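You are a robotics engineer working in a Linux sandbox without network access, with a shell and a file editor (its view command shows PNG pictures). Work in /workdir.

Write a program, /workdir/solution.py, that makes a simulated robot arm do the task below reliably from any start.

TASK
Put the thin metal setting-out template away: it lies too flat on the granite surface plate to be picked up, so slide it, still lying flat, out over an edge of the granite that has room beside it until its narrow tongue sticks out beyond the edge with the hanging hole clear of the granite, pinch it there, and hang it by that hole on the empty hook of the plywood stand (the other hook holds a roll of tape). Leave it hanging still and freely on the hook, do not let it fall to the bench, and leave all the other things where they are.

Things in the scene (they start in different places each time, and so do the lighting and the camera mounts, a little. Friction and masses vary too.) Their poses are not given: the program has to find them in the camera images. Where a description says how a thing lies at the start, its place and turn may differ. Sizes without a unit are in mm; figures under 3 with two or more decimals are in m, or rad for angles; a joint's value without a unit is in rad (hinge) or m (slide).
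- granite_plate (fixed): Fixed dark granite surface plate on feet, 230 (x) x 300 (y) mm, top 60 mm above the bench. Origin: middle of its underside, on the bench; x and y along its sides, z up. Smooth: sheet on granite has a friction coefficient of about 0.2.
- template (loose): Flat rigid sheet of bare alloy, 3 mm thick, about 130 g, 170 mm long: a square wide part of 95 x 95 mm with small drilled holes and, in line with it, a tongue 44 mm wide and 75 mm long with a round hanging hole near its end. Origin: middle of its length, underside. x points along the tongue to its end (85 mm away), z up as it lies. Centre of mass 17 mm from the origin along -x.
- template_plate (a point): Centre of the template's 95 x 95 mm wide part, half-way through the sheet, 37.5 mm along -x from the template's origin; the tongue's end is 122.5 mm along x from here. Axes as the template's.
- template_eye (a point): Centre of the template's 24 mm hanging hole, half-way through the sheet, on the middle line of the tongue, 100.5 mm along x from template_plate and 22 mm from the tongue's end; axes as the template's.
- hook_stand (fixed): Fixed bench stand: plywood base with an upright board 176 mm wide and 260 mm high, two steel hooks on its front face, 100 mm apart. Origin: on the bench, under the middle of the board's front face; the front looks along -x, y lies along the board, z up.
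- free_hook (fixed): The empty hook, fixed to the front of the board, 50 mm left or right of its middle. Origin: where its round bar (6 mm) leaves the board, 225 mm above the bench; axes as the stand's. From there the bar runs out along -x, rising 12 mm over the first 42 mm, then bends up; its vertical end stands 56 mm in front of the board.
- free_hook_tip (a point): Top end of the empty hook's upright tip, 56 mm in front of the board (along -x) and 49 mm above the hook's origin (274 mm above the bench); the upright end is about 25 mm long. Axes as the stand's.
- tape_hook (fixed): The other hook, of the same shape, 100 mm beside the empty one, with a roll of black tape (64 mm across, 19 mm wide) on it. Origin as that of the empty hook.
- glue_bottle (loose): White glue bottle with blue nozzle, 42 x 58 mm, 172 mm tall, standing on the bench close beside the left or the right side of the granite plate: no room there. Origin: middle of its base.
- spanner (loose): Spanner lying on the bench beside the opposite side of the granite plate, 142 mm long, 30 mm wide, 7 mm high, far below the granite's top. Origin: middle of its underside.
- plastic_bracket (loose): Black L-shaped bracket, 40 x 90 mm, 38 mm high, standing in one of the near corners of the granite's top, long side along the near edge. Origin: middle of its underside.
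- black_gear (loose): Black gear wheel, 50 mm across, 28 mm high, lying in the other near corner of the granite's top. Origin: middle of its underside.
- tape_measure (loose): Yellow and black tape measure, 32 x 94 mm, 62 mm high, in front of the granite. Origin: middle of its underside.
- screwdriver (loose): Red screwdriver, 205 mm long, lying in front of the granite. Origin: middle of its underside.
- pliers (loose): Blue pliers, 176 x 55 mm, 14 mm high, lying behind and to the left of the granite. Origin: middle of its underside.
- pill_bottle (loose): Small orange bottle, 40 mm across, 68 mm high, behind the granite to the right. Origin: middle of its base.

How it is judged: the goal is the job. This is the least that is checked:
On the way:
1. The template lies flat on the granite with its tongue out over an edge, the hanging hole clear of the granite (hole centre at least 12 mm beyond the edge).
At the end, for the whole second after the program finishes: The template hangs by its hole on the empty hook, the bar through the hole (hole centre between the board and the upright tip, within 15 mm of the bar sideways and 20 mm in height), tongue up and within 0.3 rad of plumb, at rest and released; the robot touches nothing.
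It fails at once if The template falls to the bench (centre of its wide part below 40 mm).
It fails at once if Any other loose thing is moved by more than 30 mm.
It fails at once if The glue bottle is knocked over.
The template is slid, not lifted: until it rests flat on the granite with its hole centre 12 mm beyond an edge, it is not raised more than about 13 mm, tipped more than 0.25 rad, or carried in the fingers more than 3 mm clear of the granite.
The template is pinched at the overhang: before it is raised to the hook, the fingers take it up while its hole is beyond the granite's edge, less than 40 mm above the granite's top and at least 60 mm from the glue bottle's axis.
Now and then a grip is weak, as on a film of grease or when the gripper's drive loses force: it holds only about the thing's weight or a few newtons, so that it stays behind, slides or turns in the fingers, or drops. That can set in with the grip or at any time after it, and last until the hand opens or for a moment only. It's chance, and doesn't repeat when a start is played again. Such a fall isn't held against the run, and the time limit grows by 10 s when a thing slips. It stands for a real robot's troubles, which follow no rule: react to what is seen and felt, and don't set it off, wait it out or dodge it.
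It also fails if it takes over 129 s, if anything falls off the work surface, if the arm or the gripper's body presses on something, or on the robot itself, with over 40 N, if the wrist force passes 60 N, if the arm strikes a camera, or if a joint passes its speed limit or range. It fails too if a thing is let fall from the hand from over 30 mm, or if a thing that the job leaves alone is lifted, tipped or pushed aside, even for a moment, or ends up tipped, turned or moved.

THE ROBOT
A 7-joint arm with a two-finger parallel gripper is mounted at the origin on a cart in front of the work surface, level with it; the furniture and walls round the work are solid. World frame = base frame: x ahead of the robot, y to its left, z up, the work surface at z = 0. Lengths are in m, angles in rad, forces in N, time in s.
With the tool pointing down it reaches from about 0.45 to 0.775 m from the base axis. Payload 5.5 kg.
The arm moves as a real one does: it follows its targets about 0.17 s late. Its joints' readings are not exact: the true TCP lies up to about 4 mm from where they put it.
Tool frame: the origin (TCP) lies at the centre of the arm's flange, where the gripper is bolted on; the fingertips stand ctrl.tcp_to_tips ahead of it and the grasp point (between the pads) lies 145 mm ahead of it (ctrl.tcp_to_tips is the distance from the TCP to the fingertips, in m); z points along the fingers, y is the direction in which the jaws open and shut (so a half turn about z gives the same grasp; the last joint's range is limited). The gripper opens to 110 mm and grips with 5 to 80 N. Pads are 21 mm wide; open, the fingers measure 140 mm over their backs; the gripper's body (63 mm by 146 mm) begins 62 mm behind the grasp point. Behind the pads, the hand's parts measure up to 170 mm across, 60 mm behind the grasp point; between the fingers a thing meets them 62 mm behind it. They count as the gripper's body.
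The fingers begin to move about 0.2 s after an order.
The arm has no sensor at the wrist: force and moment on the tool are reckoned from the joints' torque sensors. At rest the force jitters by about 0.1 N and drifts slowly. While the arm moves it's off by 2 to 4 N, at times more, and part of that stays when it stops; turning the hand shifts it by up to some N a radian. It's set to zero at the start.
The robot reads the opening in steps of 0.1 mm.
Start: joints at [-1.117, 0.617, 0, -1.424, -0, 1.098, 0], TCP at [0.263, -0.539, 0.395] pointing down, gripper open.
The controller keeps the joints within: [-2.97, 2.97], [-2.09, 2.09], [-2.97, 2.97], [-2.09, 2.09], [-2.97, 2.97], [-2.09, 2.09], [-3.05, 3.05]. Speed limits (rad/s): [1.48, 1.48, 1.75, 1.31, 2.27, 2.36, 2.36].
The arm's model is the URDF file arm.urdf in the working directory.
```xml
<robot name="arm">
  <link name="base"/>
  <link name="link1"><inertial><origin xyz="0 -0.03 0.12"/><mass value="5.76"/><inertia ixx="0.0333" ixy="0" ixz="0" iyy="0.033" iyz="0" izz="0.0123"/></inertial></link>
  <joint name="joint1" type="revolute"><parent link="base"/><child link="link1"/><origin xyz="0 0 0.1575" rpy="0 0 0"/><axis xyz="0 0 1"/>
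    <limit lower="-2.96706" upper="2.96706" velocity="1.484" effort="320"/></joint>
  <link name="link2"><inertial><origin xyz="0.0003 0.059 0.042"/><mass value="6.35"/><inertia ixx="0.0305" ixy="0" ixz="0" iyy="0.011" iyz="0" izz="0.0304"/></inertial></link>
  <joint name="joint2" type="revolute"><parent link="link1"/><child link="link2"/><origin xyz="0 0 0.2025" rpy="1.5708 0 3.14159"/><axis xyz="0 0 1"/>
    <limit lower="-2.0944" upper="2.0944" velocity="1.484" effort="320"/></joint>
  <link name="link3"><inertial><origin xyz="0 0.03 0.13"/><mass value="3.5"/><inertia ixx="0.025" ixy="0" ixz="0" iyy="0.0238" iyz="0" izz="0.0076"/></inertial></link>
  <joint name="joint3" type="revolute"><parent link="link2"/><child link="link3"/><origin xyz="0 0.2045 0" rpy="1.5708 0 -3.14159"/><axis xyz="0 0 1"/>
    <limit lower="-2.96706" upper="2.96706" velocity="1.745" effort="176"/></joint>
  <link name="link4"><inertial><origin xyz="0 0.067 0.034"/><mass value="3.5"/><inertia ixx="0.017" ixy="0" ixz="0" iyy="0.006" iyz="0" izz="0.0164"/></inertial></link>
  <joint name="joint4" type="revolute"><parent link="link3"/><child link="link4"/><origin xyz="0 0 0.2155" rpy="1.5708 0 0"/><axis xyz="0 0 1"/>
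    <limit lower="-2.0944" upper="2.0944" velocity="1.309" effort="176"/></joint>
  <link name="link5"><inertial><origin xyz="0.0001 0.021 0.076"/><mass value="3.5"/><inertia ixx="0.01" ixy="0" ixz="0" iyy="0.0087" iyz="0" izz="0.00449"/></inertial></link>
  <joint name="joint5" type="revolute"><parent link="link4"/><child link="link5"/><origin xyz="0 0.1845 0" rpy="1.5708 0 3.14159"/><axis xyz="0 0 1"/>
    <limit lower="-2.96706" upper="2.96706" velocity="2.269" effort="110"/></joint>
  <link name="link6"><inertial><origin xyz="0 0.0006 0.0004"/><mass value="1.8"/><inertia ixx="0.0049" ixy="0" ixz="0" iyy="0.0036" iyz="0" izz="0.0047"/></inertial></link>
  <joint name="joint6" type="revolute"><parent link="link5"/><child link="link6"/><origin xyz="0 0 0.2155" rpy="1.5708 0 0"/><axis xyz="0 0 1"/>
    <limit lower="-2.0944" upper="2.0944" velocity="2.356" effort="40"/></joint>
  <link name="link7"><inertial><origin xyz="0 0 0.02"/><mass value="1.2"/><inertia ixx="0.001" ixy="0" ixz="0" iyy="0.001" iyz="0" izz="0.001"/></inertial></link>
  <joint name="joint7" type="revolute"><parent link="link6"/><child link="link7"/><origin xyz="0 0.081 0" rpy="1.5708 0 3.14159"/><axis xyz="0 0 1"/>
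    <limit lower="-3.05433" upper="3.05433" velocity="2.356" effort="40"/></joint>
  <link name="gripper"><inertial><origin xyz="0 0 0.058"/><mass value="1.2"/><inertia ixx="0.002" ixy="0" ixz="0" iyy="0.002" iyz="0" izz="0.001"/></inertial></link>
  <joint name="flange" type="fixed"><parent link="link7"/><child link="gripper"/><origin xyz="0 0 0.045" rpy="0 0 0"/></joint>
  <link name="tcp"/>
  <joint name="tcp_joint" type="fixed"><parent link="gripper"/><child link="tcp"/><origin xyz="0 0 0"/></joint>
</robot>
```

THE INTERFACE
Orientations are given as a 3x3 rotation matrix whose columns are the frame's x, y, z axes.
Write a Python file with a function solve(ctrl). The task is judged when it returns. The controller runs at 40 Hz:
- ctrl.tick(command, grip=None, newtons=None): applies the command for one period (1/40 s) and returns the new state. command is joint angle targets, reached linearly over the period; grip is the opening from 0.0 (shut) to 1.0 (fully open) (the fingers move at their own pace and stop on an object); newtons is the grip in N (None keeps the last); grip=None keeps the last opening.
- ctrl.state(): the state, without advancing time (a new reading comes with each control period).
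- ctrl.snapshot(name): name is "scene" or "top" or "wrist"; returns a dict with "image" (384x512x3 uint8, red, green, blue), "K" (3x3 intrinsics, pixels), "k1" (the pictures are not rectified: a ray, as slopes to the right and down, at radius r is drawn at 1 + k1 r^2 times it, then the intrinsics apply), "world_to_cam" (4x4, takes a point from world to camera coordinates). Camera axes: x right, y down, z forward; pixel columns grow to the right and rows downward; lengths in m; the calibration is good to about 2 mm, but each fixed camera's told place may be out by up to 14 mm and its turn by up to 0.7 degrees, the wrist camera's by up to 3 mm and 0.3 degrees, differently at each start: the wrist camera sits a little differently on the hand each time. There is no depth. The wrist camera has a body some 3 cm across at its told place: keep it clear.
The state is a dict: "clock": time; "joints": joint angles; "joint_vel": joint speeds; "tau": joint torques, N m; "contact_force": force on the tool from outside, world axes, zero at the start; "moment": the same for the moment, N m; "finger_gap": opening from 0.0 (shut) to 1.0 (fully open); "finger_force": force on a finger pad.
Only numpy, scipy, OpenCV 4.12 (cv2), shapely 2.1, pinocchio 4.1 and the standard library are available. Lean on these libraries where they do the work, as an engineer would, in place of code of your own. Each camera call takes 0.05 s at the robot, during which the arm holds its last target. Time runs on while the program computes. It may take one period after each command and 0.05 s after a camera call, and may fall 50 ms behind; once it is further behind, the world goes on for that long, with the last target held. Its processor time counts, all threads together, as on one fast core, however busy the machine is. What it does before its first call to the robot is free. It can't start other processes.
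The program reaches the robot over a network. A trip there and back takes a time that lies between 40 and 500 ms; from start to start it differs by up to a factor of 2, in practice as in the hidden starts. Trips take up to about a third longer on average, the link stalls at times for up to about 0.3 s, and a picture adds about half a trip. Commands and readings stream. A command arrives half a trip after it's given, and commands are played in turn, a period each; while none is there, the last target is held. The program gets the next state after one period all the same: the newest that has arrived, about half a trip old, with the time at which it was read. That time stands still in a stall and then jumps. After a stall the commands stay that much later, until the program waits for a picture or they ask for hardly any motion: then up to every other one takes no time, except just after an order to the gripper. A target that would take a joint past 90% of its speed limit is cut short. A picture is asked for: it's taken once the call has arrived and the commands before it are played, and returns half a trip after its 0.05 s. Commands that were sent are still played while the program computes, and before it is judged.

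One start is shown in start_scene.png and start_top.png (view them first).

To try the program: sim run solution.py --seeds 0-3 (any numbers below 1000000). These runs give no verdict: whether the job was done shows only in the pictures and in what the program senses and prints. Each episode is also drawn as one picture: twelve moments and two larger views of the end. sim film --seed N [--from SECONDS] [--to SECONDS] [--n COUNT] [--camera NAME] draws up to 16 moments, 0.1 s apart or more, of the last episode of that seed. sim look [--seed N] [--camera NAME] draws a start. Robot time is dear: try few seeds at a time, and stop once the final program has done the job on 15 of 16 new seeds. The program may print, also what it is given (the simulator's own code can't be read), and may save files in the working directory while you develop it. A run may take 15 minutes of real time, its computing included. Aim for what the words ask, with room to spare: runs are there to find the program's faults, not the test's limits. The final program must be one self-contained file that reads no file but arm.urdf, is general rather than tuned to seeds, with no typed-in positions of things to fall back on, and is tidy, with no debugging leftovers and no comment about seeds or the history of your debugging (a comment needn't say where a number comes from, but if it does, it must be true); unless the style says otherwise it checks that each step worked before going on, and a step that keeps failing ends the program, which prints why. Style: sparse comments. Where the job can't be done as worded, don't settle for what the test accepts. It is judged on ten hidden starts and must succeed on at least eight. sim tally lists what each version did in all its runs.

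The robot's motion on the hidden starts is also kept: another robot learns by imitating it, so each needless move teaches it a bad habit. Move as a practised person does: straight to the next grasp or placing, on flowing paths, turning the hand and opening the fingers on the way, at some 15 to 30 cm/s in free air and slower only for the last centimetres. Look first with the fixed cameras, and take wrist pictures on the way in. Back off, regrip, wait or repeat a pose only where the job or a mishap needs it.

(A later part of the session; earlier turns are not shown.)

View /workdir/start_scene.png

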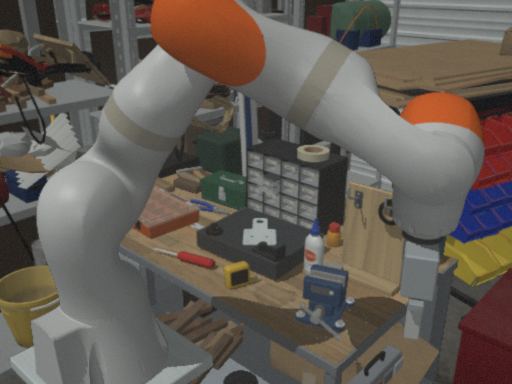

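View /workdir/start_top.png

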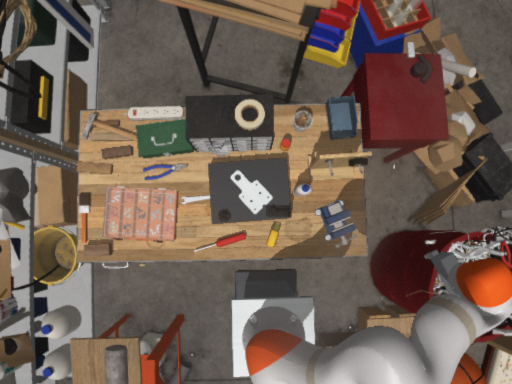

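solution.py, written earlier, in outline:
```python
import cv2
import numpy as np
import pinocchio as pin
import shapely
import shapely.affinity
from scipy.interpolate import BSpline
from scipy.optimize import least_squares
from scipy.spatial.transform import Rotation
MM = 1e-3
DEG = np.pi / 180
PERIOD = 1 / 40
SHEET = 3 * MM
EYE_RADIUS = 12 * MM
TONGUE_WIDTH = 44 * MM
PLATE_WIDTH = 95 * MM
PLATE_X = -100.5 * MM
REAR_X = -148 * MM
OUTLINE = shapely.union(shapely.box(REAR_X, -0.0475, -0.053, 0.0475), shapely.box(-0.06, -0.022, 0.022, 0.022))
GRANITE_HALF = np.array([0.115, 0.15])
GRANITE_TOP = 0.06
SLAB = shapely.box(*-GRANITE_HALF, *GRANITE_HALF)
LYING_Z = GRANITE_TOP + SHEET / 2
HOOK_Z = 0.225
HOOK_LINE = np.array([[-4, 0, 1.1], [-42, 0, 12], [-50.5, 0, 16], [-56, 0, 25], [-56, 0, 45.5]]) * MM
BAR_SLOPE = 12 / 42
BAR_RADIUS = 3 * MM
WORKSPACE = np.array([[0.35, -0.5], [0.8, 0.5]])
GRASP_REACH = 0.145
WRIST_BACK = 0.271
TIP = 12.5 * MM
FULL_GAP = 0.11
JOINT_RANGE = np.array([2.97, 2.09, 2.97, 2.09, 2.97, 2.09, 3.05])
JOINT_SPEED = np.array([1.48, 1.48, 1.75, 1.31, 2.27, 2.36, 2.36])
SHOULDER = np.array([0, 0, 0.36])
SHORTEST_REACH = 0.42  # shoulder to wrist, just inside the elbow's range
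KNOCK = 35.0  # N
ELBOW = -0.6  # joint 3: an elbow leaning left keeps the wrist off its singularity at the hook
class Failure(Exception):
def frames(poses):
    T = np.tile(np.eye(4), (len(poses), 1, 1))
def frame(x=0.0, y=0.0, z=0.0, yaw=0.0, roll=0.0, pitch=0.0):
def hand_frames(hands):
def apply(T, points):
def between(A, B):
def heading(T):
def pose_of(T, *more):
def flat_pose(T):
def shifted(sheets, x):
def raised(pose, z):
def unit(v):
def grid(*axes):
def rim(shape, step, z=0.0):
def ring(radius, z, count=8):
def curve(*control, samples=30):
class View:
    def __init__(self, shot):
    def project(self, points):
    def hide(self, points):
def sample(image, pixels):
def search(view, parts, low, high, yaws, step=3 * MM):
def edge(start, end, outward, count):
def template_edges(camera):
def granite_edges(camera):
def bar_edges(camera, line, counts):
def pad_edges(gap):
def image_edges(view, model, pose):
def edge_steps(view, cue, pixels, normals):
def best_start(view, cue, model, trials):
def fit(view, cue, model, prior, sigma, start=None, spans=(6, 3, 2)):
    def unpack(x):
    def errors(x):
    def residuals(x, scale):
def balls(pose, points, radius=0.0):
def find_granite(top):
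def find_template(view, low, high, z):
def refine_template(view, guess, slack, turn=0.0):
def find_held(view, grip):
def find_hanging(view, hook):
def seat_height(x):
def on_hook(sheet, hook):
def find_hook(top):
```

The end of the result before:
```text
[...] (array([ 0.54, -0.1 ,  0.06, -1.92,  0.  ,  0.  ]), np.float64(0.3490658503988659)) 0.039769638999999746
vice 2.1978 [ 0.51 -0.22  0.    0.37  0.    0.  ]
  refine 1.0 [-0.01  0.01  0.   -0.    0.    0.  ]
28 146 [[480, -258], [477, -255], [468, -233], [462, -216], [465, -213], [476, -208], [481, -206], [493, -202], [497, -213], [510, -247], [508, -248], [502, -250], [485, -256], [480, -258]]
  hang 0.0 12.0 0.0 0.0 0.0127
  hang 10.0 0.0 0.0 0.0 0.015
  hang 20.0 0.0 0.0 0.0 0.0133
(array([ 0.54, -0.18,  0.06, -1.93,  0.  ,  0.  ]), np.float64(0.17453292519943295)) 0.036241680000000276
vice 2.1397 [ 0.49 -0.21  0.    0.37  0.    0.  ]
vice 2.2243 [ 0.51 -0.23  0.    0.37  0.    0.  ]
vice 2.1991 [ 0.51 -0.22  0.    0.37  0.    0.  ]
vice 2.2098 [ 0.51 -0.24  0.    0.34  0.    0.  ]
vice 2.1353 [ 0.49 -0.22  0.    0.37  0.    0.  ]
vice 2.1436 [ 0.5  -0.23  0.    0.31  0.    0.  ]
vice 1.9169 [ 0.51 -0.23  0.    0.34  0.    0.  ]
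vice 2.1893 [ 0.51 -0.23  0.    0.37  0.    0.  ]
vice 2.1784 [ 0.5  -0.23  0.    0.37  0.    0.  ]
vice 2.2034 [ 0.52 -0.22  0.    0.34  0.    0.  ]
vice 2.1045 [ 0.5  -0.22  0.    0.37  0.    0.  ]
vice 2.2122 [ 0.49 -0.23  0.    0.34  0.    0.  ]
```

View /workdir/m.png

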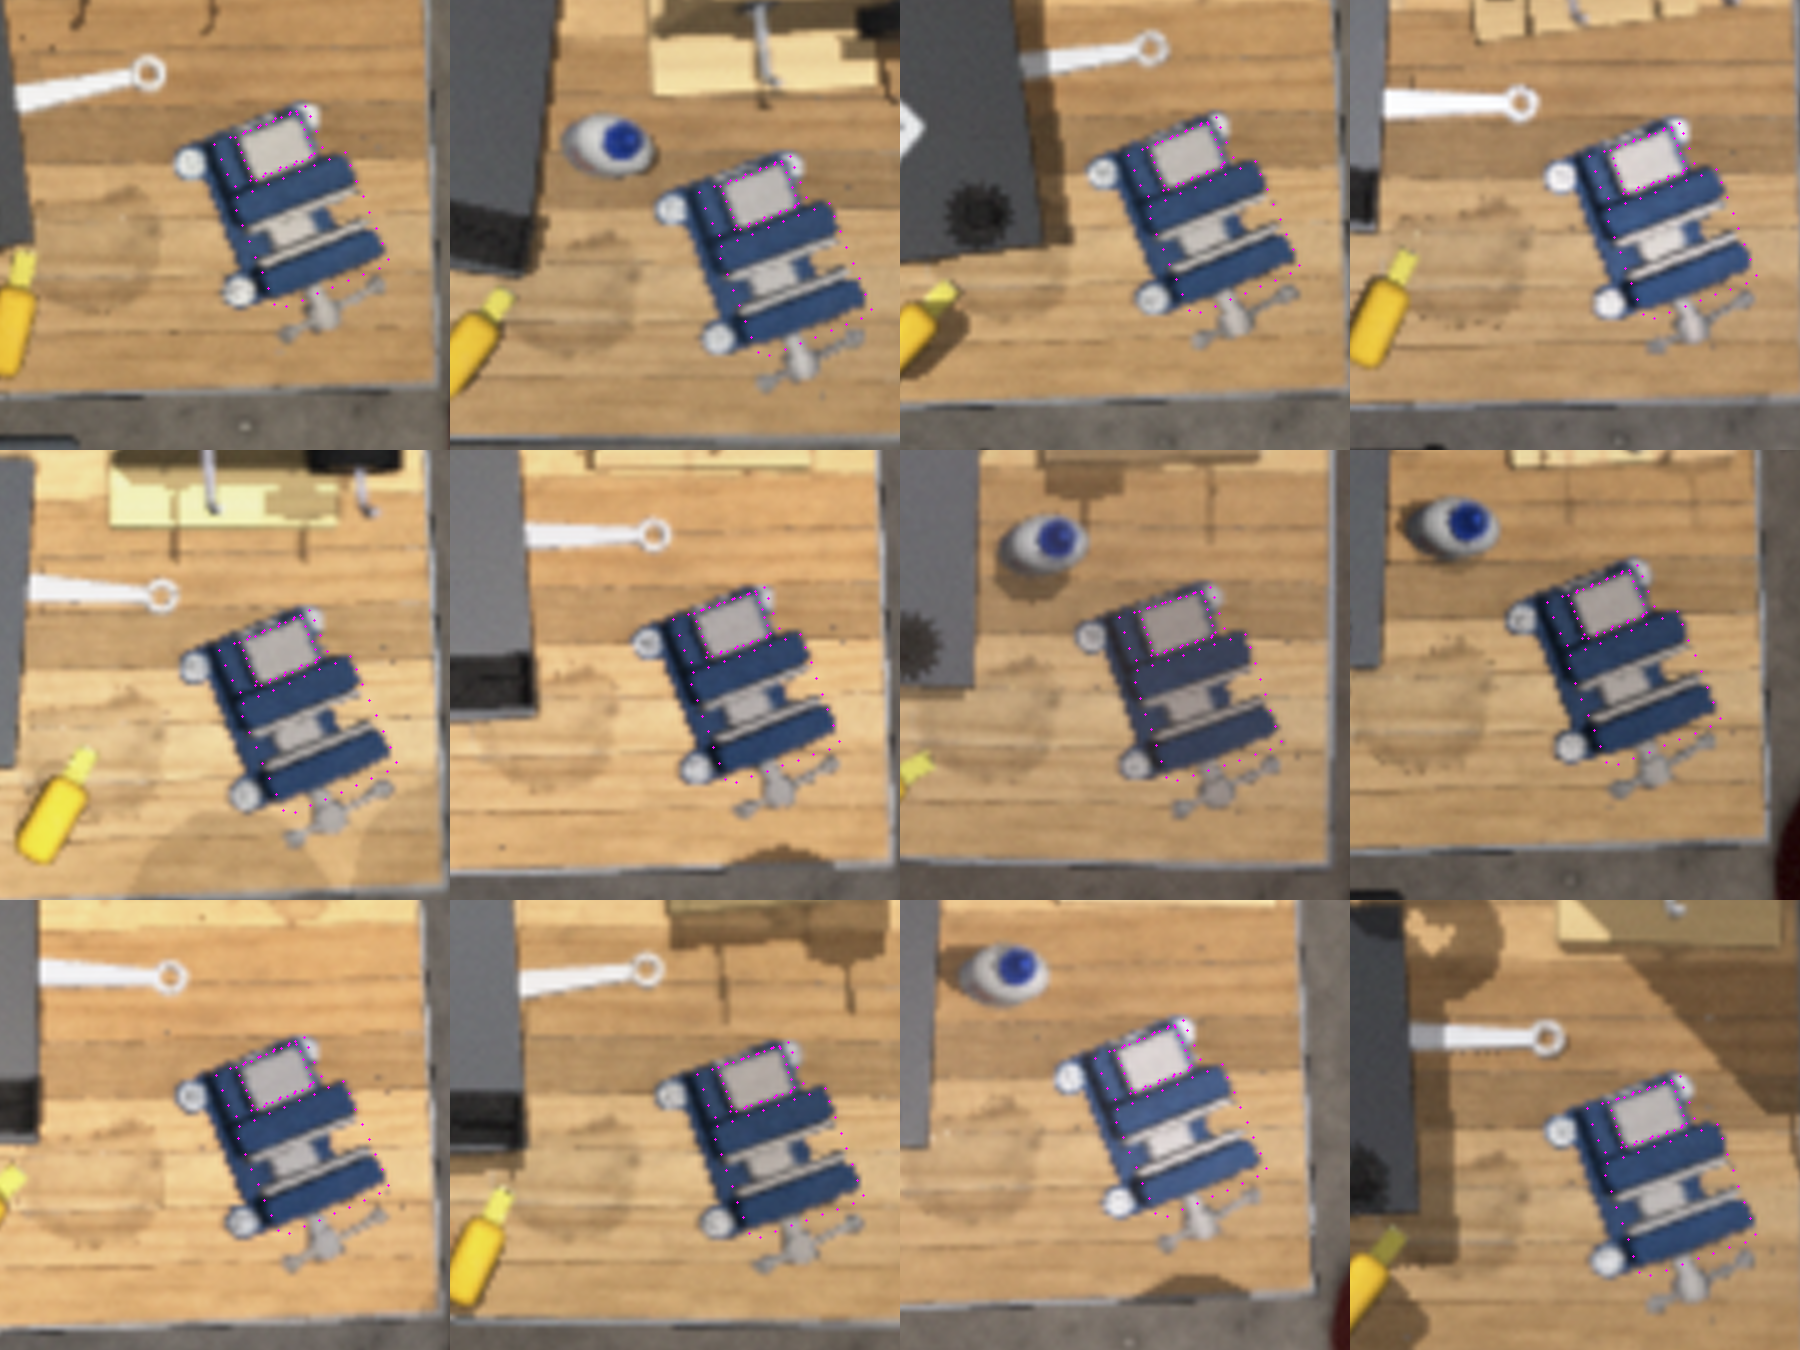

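```bash
cd /workdir; rm alt.py; cat > mc.py <<'E'
import solution,sys,time
from solution import *
from multiprocessing import Pool
solution.report=lambda *a:None
np.set_printoptions(precision=3,suppress=True,linewidth=200)
K=Kinematics()
def layout(rng):
    U=rng.uniform
    while True:
        sc=Scene.__new__(Scene); sc.granite=G=frame(U(.51,.57),U(.03,.11),0,U(-.13,.13)); sc.hook_side=rng.choice([-1,1]); S=frame(U(.61,.69),U(-.285,-.2),0,U(-.13,.13))
        sc.hook=S@frame(0,sc.hook_side*.05,HOOK_Z); gs=rng.choice([-1,1]); sc.free_side=-gs; glue=G@frame(U(-.025,.025),gs*U(.192,.202))
        base=shapely.Polygon(apply(S,[[-.05,-.09,0],[.05,-.09,0],[.05,.09,0],[-.05,.09,0]])[:,:2]); slab=shapely.Polygon(apply(G,rim(SLAB,.01))[:,:2])
        if base.distance(slab)<.025 or base.distance(shapely.Point(glue[:2,3]))<.033 or np.hypot(*(glue[:2,3]-[.48,-.178]))<.045: continue
        b=rng.choice([-1,1]); C=np.vstack([balls(G@frame(x,y),rim(sh,st,z)) for x,y,sh,h in ((-.09,b*.101,shapely.box(-.02,-.045,.02,.045),.038),(-.083,-b*.103,shapely.Point(0,0).buffer(.025),.028)) for st,z in ((.01,LYING_Z),(.02,.06+h))])
        sheet=flat_pose(G@frame(U(-.045,-.008),U(-.04,.04),LYING_Z,U(-.85,.85))@frame(-PLATE_X))
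        if sheet_clearance(sheet,C)<.002: continue
        blocks=((-0.034,-0.024,0,0.024),0.006,0.106),((-0.034,-0.036,0,0.036),0.012,0.085),((-0.125,-0.044,-0.04,0.044),0.012,0.11)
        V=np.vstack([balls(frame(.504,-.224,0,.35),rim(shapely.box(*c),st,z)) for c,st,z in blocks])
        gl=np.vstack([balls(glue,[[0,0,z]],r) for z,r in ((0.04,0.029),(0.06,0.029),(0.08,0.029),(0.1,0.026),(0.133,0.016),(0.152,0.009),(0.165,0.007))])
        sc.clutter=np.vstack([gl,C,V,[[U(.69,.74),U(-.09,-.03),.055,.022]]]); sc.gl=gl; sc.V=V
        return sc,sheet
def run(seed):
    sc,sheet=layout(np.random.default_rng(seed)); out=dict(seed=seed,hook=flat_pose(sc.hook)[[0,1,3]],hs=sc.hook_side,side=sc.free_side,glue=sc.gl[0,:2],G=flat_pose(sc.granite)[[0,1,3]]); st='way0'
    try:
        q=np.array([-1.117,0.617,0,-1.424,0,1.098,0]); home=np.array([.263,-.539,.25,-1.117,0,0]); ob=sc.obstacles()
        hv=raised(skim_grip(-.085).hands(sheet),.075); w=plan_way(sc,home,hv,lambda h,o:hand_clearance(h,.107,o),.045); q=K.joints(w,q)[-1]
        st='over'; t=time.process_time(); goal,lean=plan_overhang(sc); out['pinch']=pinch_room(sc,goal[None],lean)[0]; out['lean']=round(lean/DEG)
        st='slide'; g,wd,sh=plan_slide(sc,sheet,goal); out['t']=time.process_time()-t; c=sheet_clearance(sh,ob); out['slide']=min(c[3:].min(),1); out['dip']=(c.min()-min(c[0],.008)); out['shand']=hand_clearance(g.hands(sh),wd,ob).min(); out['wd']=wd; q=K.joints(g.hands(sh),q)[-1]
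        grip=pinch_grip(lean); hop=curve(g.hands(sh[-1]),raised(g.hands(sh[-1]),.04),raised(grip.hands(goal),.04)); out['hop']=hand_clearance(hop,.1,ob).min()
        st='carry'; before=np.r_[apply(sc.hook,[-0.102,0.02,0.095]),heading(sc.hook),0,-grip.lean-20*DEG]
        f=lambda s,o:np.minimum(sheet_clearance(s,o),hand_clearance(grip.hands(s),.044,o)); w=plan_way(sc,raised(goal,.03),before,f); out['carry']=f(w,ob).min(); q=K.joints(grip.hands(w),q)[-1]; qb=q
        st='hang'; ctl,room=plan_hang(sc,grip); out['hang']=room; out['tw']=round((ctl[-1,3]-heading(sc.hook))/DEG); out['roll']=round(ctl[0,4]/DEG); S=curve(*ctl,samples=80); H=grip.hands(S)
        out['hglue']=sheet_clearance(S,sc.gl).min(); out['hvice']=sheet_clearance(S,sc.V).min(); out['hhand']=hand_clearance(H[::8],.058,ob).min()
        Q=K.joints(np.vstack([curve(grip.hands(before),H[0]),H]),q); out['q4']=2.09-np.abs(Q[:,3]).max(); out['q6']=np.abs(Q[:,5]).min()
        st='retreat'; R=plan_retreat(sc,H[-1]); out['retreat']=hand_clearance(R[1:],.058,ob).min(); K.joints(R,Q[-1])
        st='lay'; arc=plan_lay_down(sc,goal,lean); out['lay']=hand_clearance(arc,.044,ob).min(); K.joints(np.vstack([curve(grip.hands(before),arc[0]),arc]),qb)
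    except Failure as e: out['fail']=st+': '+str(e)
    return out
if __name__=='__main__':
    with Pool(4) as p: R=p.map(run,range(int(sys.argv[1])))
    for k in 'pinch slide dip shand hop carry hang hglue hvice hhand q4 q6 retreat lay t lean tw roll wd'.split():
        v=np.array([r[k] for r in R if k in r]); print(k.ljust(8),np.percentile(v,[0,1,3,10,25,50,90,100])*(1e3 if k not in('lean','tw','roll','t','q6') else 1))
    for r in R:
        if 'fail' in r or r['hang']<.004 or r['pinch']<.005 or r['retreat']<.003: print({k:(np.round(v,3).tolist() if not isinstance(v,str) else v) for k,v in r.items() if k in 'seed hook hs side glue G fail pinch hang hglue hvice hhand tw roll lean retreat'.split()})
E
OMP_NUM_THREADS=1 OPENBLAS_NUM_THREADS=1 python mc.py 400
```

```text
pinch    [ 0.66   3.114  5.461 14.271 22.358 31.728 45.    45.   ]
slide    [ 1.416  6.061  7.85  11.611 15.327 16.84  26.605 41.158]
dip      [-6.584  0.     0.     0.     2.015  7.074 15.443 29.275]
shand    [ 2.495  7.689 11.488 15.485 18.274 21.888 31.531 39.527]
hop      [-16.267  -7.278  -4.579   7.194  16.953  28.636  30.     39.387]
carry    [-1.689  3.113  6.343 13.551 23.079 28.642 42.    45.   ]
hang     [ 0.208  5.195  6.846  9.644 11.483 13.339 14.021 15.808]
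hglue    [-0.752  7.775  9.054 13.461 45.    45.    45.    45.   ]
hvice    [ 2.668  3.562  4.868  8.533 12.29  21.868 41.1   45.   ]
hhand    [ 1.35   7.626  9.069 10.907 12.374 14.564 15.056 16.381]
q4       [ 22.287  23.332  24.841  33.034  56.891 130.51  272.882 419.882]
q6       [0.093 0.133 0.232 0.467 0.59  0.664 0.788 0.874]
retreat  [-1000.    -1000.        8.968    13.522    15.681    17.519    18.395    19.371]
lay      [-26.201 -10.762  -3.035   8.899  17.712  31.398  45.     45.   ]
t        [0.059 0.061 0.062 0.064 0.066 0.071 0.219 0.367]
lean     [ 0.  0.  0.  0. 10. 20. 20. 20.]
tw       [-4.  0.  0.  0.  0.  0. 16. 32.]
roll     [-20. -20. -20. -10.   0.   0.   0.  10.]
wd       [44. 44. 44. 44. 95. 95. 95. 95.]
{'seed': 11, 'hook': [0.627, -0.156, -0.112], 'hs': 1, 'side': 1, 'glue': [0.505, -0.132], 'G': [0.518, 0.07, 0.026], 'pinch': 0.04500000178813934, 'lean': 20, 'hang': 0.0, 'tw': 32, 'roll': -10, 'hglue': -0.0010000000474974513, 'hvice': 0.01899999938905239, 'hhand': 0.0010000000474974513, 'retreat': 0.0010000000474974513}
{'seed': 14, 'hook': [0.665, -0.288, 0.068], 'hs': -1, 'side': -1, 'glue': [0.56, 0.256], 'G': [0.56, 0.059, 0.053], 'pinch': 0.003000000026077032, 'lean': 20, 'hang': 0.013000000268220901, 'tw': 0, 'roll': 0, 'hglue': 0.04500000178813934, 'hvice': 0.023000000044703484, 'hhand': 0.014999999664723873, 'retreat': 0.017999999225139618}
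{'seed': 50, 'hook': [0.623, -0.28, -0.113], 'hs': -1, 'side': -1, 'glue': [0.558, 0.293], 'G': [0.557, 0.097, 0.012], 'pinch': 0.004999999888241291, 'lean': 20, 'hang': 0.012000000104308128, 'tw': 0, 'roll': -20, 'hglue': 0.04500000178813934, 'hvice': 0.009999999776482582, 'hhand': 0.013000000268220901, 'retreat': 0.017999999225139618}
{'seed': 66, 'hook': [0.653, -0.163, -0.103], 'hs': 1, 'side': -1, 'glue': [0.584, 0.281], 'G': [0.565, 0.085, -0.111], 'pinch': 0.017000000923871994, 'lean': 0, 'hang': 0.012000000104308128, 'tw': 16, 'roll': 10, 'hglue': 0.04500000178813934, 'hvice': 0.02500000037252903, 'hhand': 0.012000000104308128, 'retreat': -1.0, 'fail': 'retreat: a joint would leave its range: [-0.04  0.83 -0.6  -2.09  2.45  1.36 -2.6 ]'}
{'seed': 69, 'hook': [0.649, -0.266, 0.012], 'hs': -1, 'side': -1, 'glue': [0.524, 0.263], 'G': [0.545, 0.072, 0.095], 'fail': "over: there is no room for the hand beside the granite's free edge"}
{'seed': 73, 'hook': [0.616, -0.206, -0.027], 'hs': 1, 'side': -1, 'glue': [0.564, 0.238], 'G': [0.563, 0.037, -0.027], 'fail': "over: there is no room for the hand beside the granite's free edge"}
{'seed': 81, 'hook': [0.645, -0.292, -0.009], 'hs': -1, 'side': -1, 'glue': [0.495, 0.238], 'G': [0.536, 0.047, 0.107], 'fail': "over: there is no room for the hand beside the granite's free edge"}
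{'seed': 82, 'hook': [0.646, -0.155, -0.072], 'hs': 1, 'side': -1, 'glue': [0.575, 0.3], 'G': [0.57, 0.098, -0.073], 'pinch': 0.012000000104308128, 'lean': 0, 'hang': 0.010999999940395355, 'tw': 20, 'roll': 0, 'hglue': 0.04500000178813934, 'hvice': 0.026000000536441803, 'hhand': 0.012000000104308128, 'retreat': -1.0}
{'seed': 97, 'hook': [0.63, -0.172, -0.121], 'hs': 1, 'side': -1, 'glue': [0.527, 0.26], 'G': [0.55, 0.065, 0.005], 'fail': "over: there is no room for the hand beside the granite's free edge"}
{'seed': 101, 'hook': [0.638, -0.256, 0.096], 'hs': -1, 'side': -1, 'glue': [0.545, 0.259], 'G': [0.567, 0.059, 0.074], 'fail': "over: there is no room for the hand beside the granite's free edge"}
{'seed': 110, 'hook': [0.635, -0.161, -0.112], 'hs': 1, 'side': -1, 'glue': [0.565, 0.264], 'G': [0.566, 0.071, 0.055], 'fail': "over: there is no room for the hand beside the granite's free edge"}
{'seed': 118, 'hook': [0.629, -0.189, 0.045], 'hs': 1, 'side': -1, 'glue': [0.544, 0.236], 'G': [0.543, 0.04, 0.03], 'pinch': 0.0020000000949949026, 'lean': 20, 'hang': 0.010999999940395355, 'tw': 12, 'roll': 0, 'hglue': 0.04500000178813934, 'hvice': 0.008999999612569809, 'hhand': 0.010999999940395355, 'retreat': 0.014000000432133675}
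{'seed': 123, 'hook': [0.629, -0.272, 0.034], 'hs': -1, 'side': -1, 'glue': [0.598, 0.264], 'G': [0.563, 0.071, -0.066], 'fail': "over: there is no room for the hand beside the granite's free edge"}
{'seed': 124, 'hook': [0.658, -0.255, -0.084], 'hs': -1, 'side': -1, 'glue': [0.538, 0.288], 'G': [0.557, 0.093, 0.122], 'fail': "over: there is no room for the hand beside the granite's free edge"}
{'seed': 134, 'hook': [0.637, -0.267, 0.065], 'hs': -1, 'side': -1, 'glue': [0.574, 0.264], 'G': [0.568, 0.07, 0.011], 'fail': "over: there is no room for the hand beside the granite's free edge"}
{'seed': 137, 'hook': [0.648, -0.295, 0.018], 'hs': -1, 'side': -1, 'glue': [0.557, 0.245], 'G': [0.561, 0.052, -0.019], 'pinch': 0.003000000026077032, 'lean': 0, 'hang': 0.014999999664723873, 'tw': 4, 'roll': 0, 'hglue': 0.04500000178813934, 'hvice': 0.014999999664723873, 'hhand': 0.014999999664723873, 'retreat': 0.017999999225139618}
{'seed': 163, 'hook': [0.628, -0.292, -0.034], 'hs': -1, 'side': -1, 'glue': [0.534, 0.229], 'G': [0.558, 0.032, 0.018], 'fail': "over: there is no room for the hand beside the granite's free edge"}
{'seed': 170, 'hook': [0.619, -0.252, -0.123], 'hs': -1, 'side': -1, 'glue': [0.517, 0.302], 'G': [0.557, 0.107, 0.093], 'fail': "over: there is no room for the hand beside the granite's free edge"}
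{'seed': 174, 'hook': [0.611, -0.253, -0.038], 'hs': -1, 'side': -1, 'glue': [0.557, 0.277], 'G': [0.545, 0.082, -0.09], 'fail': "over: there is no room for the hand beside the granite's free edge"}
{'seed': 189, 'hook': [0.625, -0.233, -0.08], 'hs': 1, 'side': -1, 'glue': [0.519, 0.236], 'G': [0.539, 0.041, -0.01], 'pinch': 0.01899999938905239, 'lean': 0, 'hang': 0.007000000216066837, 'tw': 12, 'roll': 0, 'hglue': 0.04500000178813934, 'hvice': 0.004999999888241291, 'hhand': 0.014000000432133675, 'retreat': -1.0}
{'seed': 197, 'hook': [0.642, -0.259, 0.126], 'hs': -1, 'side': -1, 'glue': [0.527, 0.282], 'G': [0.566, 0.093, 0.078], 'fail': "over: there is no room for the hand beside the granite's free edge"}
{'seed': 217, 'hook': [0.635, -0.158, 0.045], 'hs': 1, 'side': -1, 'glue': [0.56, 0.289], 'G': [0.562, 0.088, 0.06], 'fail': "over: there is no room for the hand beside the granite's free edge"}
{'seed': 220, 'hook': [0.635, -0.17, 0.022], 'hs': 1, 'side': -1, 'glue': [0.567, 0.246], 'G': [0.563, 0.044, 0.103], 'fail': "over: there is no room for the hand beside the granite's free edge"}
{'seed': 236, 'hook': [0.647, -0.184, -0.101], 'hs': 1, 'side': -1, 'glue': [0.543, 0.248], 'G': [0.56, 0.055, 0.109], 'fail': "over: there is no room for the hand beside the granite's free edge"}
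{'seed': 250, 'hook': [0.616, -0.165, -0.09], 'hs': 1, 'side': 1, 'glue': [0.502, -0.117], 'G': [0.522, 0.082, -0.11], 'pinch': 0.04500000178813934, 'lean': 20, 'hang': 0.004000000189989805, 'tw': 28, 'roll': -10, 'hglue': 0.017000000923871994, 'hvice': 0.010999999940395355, 'hhand': 0.004999999888241291, 'retreat': 0.004999999888241291}
{'seed': 256, 'hook': [0.633, -0.181, -0.068], 'hs': 1, 'side': -1, 'glue': [0.575, 0.279], 'G': [0.566, 0.086, -0.122], 'pinch': 0.01899999938905239, 'lean': 0, 'hang': 0.012000000104308128, 'tw': 16, 'roll': 10, 'hglue': 0.04500000178813934, 'hvice': 0.009999999776482582, 'hhand': 0.013000000268220901, 'retreat': -1.0, 'fail': 'retreat: a joint would leave its range: [-0.13  0.89 -0.6  -2.1   2.39  1.52 -2.64]'}
{'seed': 259, 'hook': [0.63, -0.263, -0.1], 'hs': -1, 'side': -1, 'glue': [0.547, 0.27], 'G': [0.546, 0.073, 0.036], 'fail': "over: there is no room for the hand beside the granite's free edge"}
{'seed': 268, 'hook': [0.681, -0.274, 0.015], 'hs': -1, 'side': -1, 'glue': [0.531, 0.263], 'G': [0.568, 0.072, 0.107], 'pinch': 0.003000000026077032, 'lean': 20, 'hang': 0.013000000268220901, 'tw': 0, 'roll': 0, 'hglue': 0.04500000178813934, 'hvice': 0.03400000184774399, 'hhand': 0.014999999664723873, 'retreat': 0.017999999225139618}
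{'seed': 274, 'hook': [0.65, -0.28, -0.117], 'hs': -1, 'side': -1, 'glue': [0.581, 0.241], 'G': [0.569, 0.048, -0.01], 'fail': "over: there is no room for the hand beside the granite's free edge"}
{'seed': 278, 'hook': [0.646, -0.266, -0.114], 'hs': -1, 'side': -1, 'glue': [0.552, 0.252], 'G': [0.558, 0.052, 0.055], 'pinch': 0.008999999612569809, 'lean': 20, 'fail': 'slide: there is no clear way to slide the template to the edge'}
{'seed': 284, 'hook': [0.641, -0.285, 0.041], 'hs': -1, 'side': -1, 'glue': [0.544, 0.233], 'G': [0.548, 0.031, 0.027], 'pinch': 0.004000000189989805, 'lean': 20, 'fail': 'slide: there is no clear way to slide the template to the edge'}
{'seed': 288, 'hook': [0.626, -0.226, -0.031], 'hs': 1, 'side': -1, 'glue': [0.522, 0.255], 'G': [0.554, 0.059, 0.108], 'pinch': 0.012000000104308128, 'lean': 0, 'hang': 0.00800000037997961, 'tw': 8, 'roll': 0, 'hglue': 0.04500000178813934, 'hvice': 0.006000000052154064, 'hhand': 0.014999999664723873, 'retreat': -1.0}
{'seed': 305, 'hook': [0.61, -0.183, 0.113], 'hs': 1, 'side': -1, 'glue': [0.557, 0.278], 'G': [0.553, 0.085, -0.014], 'pinch': 0.004000000189989805, 'lean': 0, 'hang': 0.007000000216066837, 'tw': 16, 'roll': 0, 'hglue': 0.04500000178813934, 'hvice': 0.004999999888241291, 'hhand': 0.013000000268220901, 'retreat': 0.014000000432133675}
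{'seed': 309, 'hook': [0.629, -0.182, 0.007], 'hs': 1, 'side': -1, 'glue': [0.489, 0.234], 'G': [0.524, 0.035, 0.126], 'pinch': 0.006000000052154064, 'lean': 20, 'fail': 'slide: there is no clear way to slide the template to the edge'}
{'seed': 311, 'hook': [0.627, -0.267, 0.127], 'hs': -1, 'side': -1, 'glue': [0.491, 0.268], 'G': [0.519, 0.075, 0.037], 'pinch': 0.003000000026077032, 'lean': 20, 'hang': 0.013000000268220901, 'tw': 4, 'roll': -10, 'hglue': 0.04500000178813934, 'hvice': 0.012000000104308128, 'hhand': 0.013000000268220901, 'retreat': 0.017000000923871994}
{'seed': 312, 'hook': [0.612, -0.295, -0.065], 'hs': -1, 'side': -1, 'glue': [0.56, 0.238], 'G': [0.548, 0.045, -0.037], 'pinch': 0.0020000000949949026, 'lean': 20, 'fail': 'slide: there is no clear way to slide the template to the edge'}
{'seed': 316, 'hook': [0.657, -0.255, 0.107], 'hs': -1, 'side': -1, 'glue': [0.551, 0.298], 'G': [0.552, 0.101, 0.081], 'pinch': 0.004000000189989805, 'lean': 20, 'hang': 0.013000000268220901, 'tw': 0, 'roll': 0, 'hglue': 0.04500000178813934, 'hvice': 0.017999999225139618, 'hhand': 0.014999999664723873, 'retreat': 0.017999999225139618}
{'seed': 362, 'hook': [0.629, -0.278, 0.108], 'hs': -1, 'side': -1, 'glue': [0.517, 0.243], 'G': [0.532, 0.046, 0.083], 'fail': "over: there is no room for the hand beside the granite's free edge"}
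{'seed': 364, 'hook': [0.633, -0.161, 0.015], 'hs': 1, 'side': 1, 'glue': [0.547, -0.125], 'G': [0.555, 0.068, -0.119], 'pinch': 0.04500000178813934, 'lean': 20, 'hang': 0.0020000000949949026, 'tw': 20, 'roll': -10, 'hglue': -0.0, 'hvice': 0.01899999938905239, 'hhand': 0.008999999612569809, 'retreat': 0.012000000104308128}
{'seed': 370, 'hook': [0.621, -0.234, -0.05], 'hs': 1, 'side': -1, 'glue': [0.589, 0.293], 'G': [0.56, 0.096, -0.1], 'pinch': 0.02500000037252903, 'lean': 10, 'hang': 0.006000000052154064, 'tw': 8, 'roll': 0, 'hglue': 0.04500000178813934, 'hvice': 0.003000000026077032, 'hhand': 0.014000000432133675, 'retreat': -1.0}
{'seed': 397, 'hook': [0.647, -0.267, -0.017], 'hs': -1, 'side': -1, 'glue': [0.521, 0.245], 'G': [0.549, 0.05, 0.112], 'pinch': 0.0010000000474974513, 'lean': 20, 'hang': 0.013000000268220901, 'tw': 0, 'roll': 0, 'hglue': 0.04500000178813934, 'hvice': 0.014000000432133675, 'hhand': 0.014999999664723873, 'retreat': 0.017999999225139618}
```

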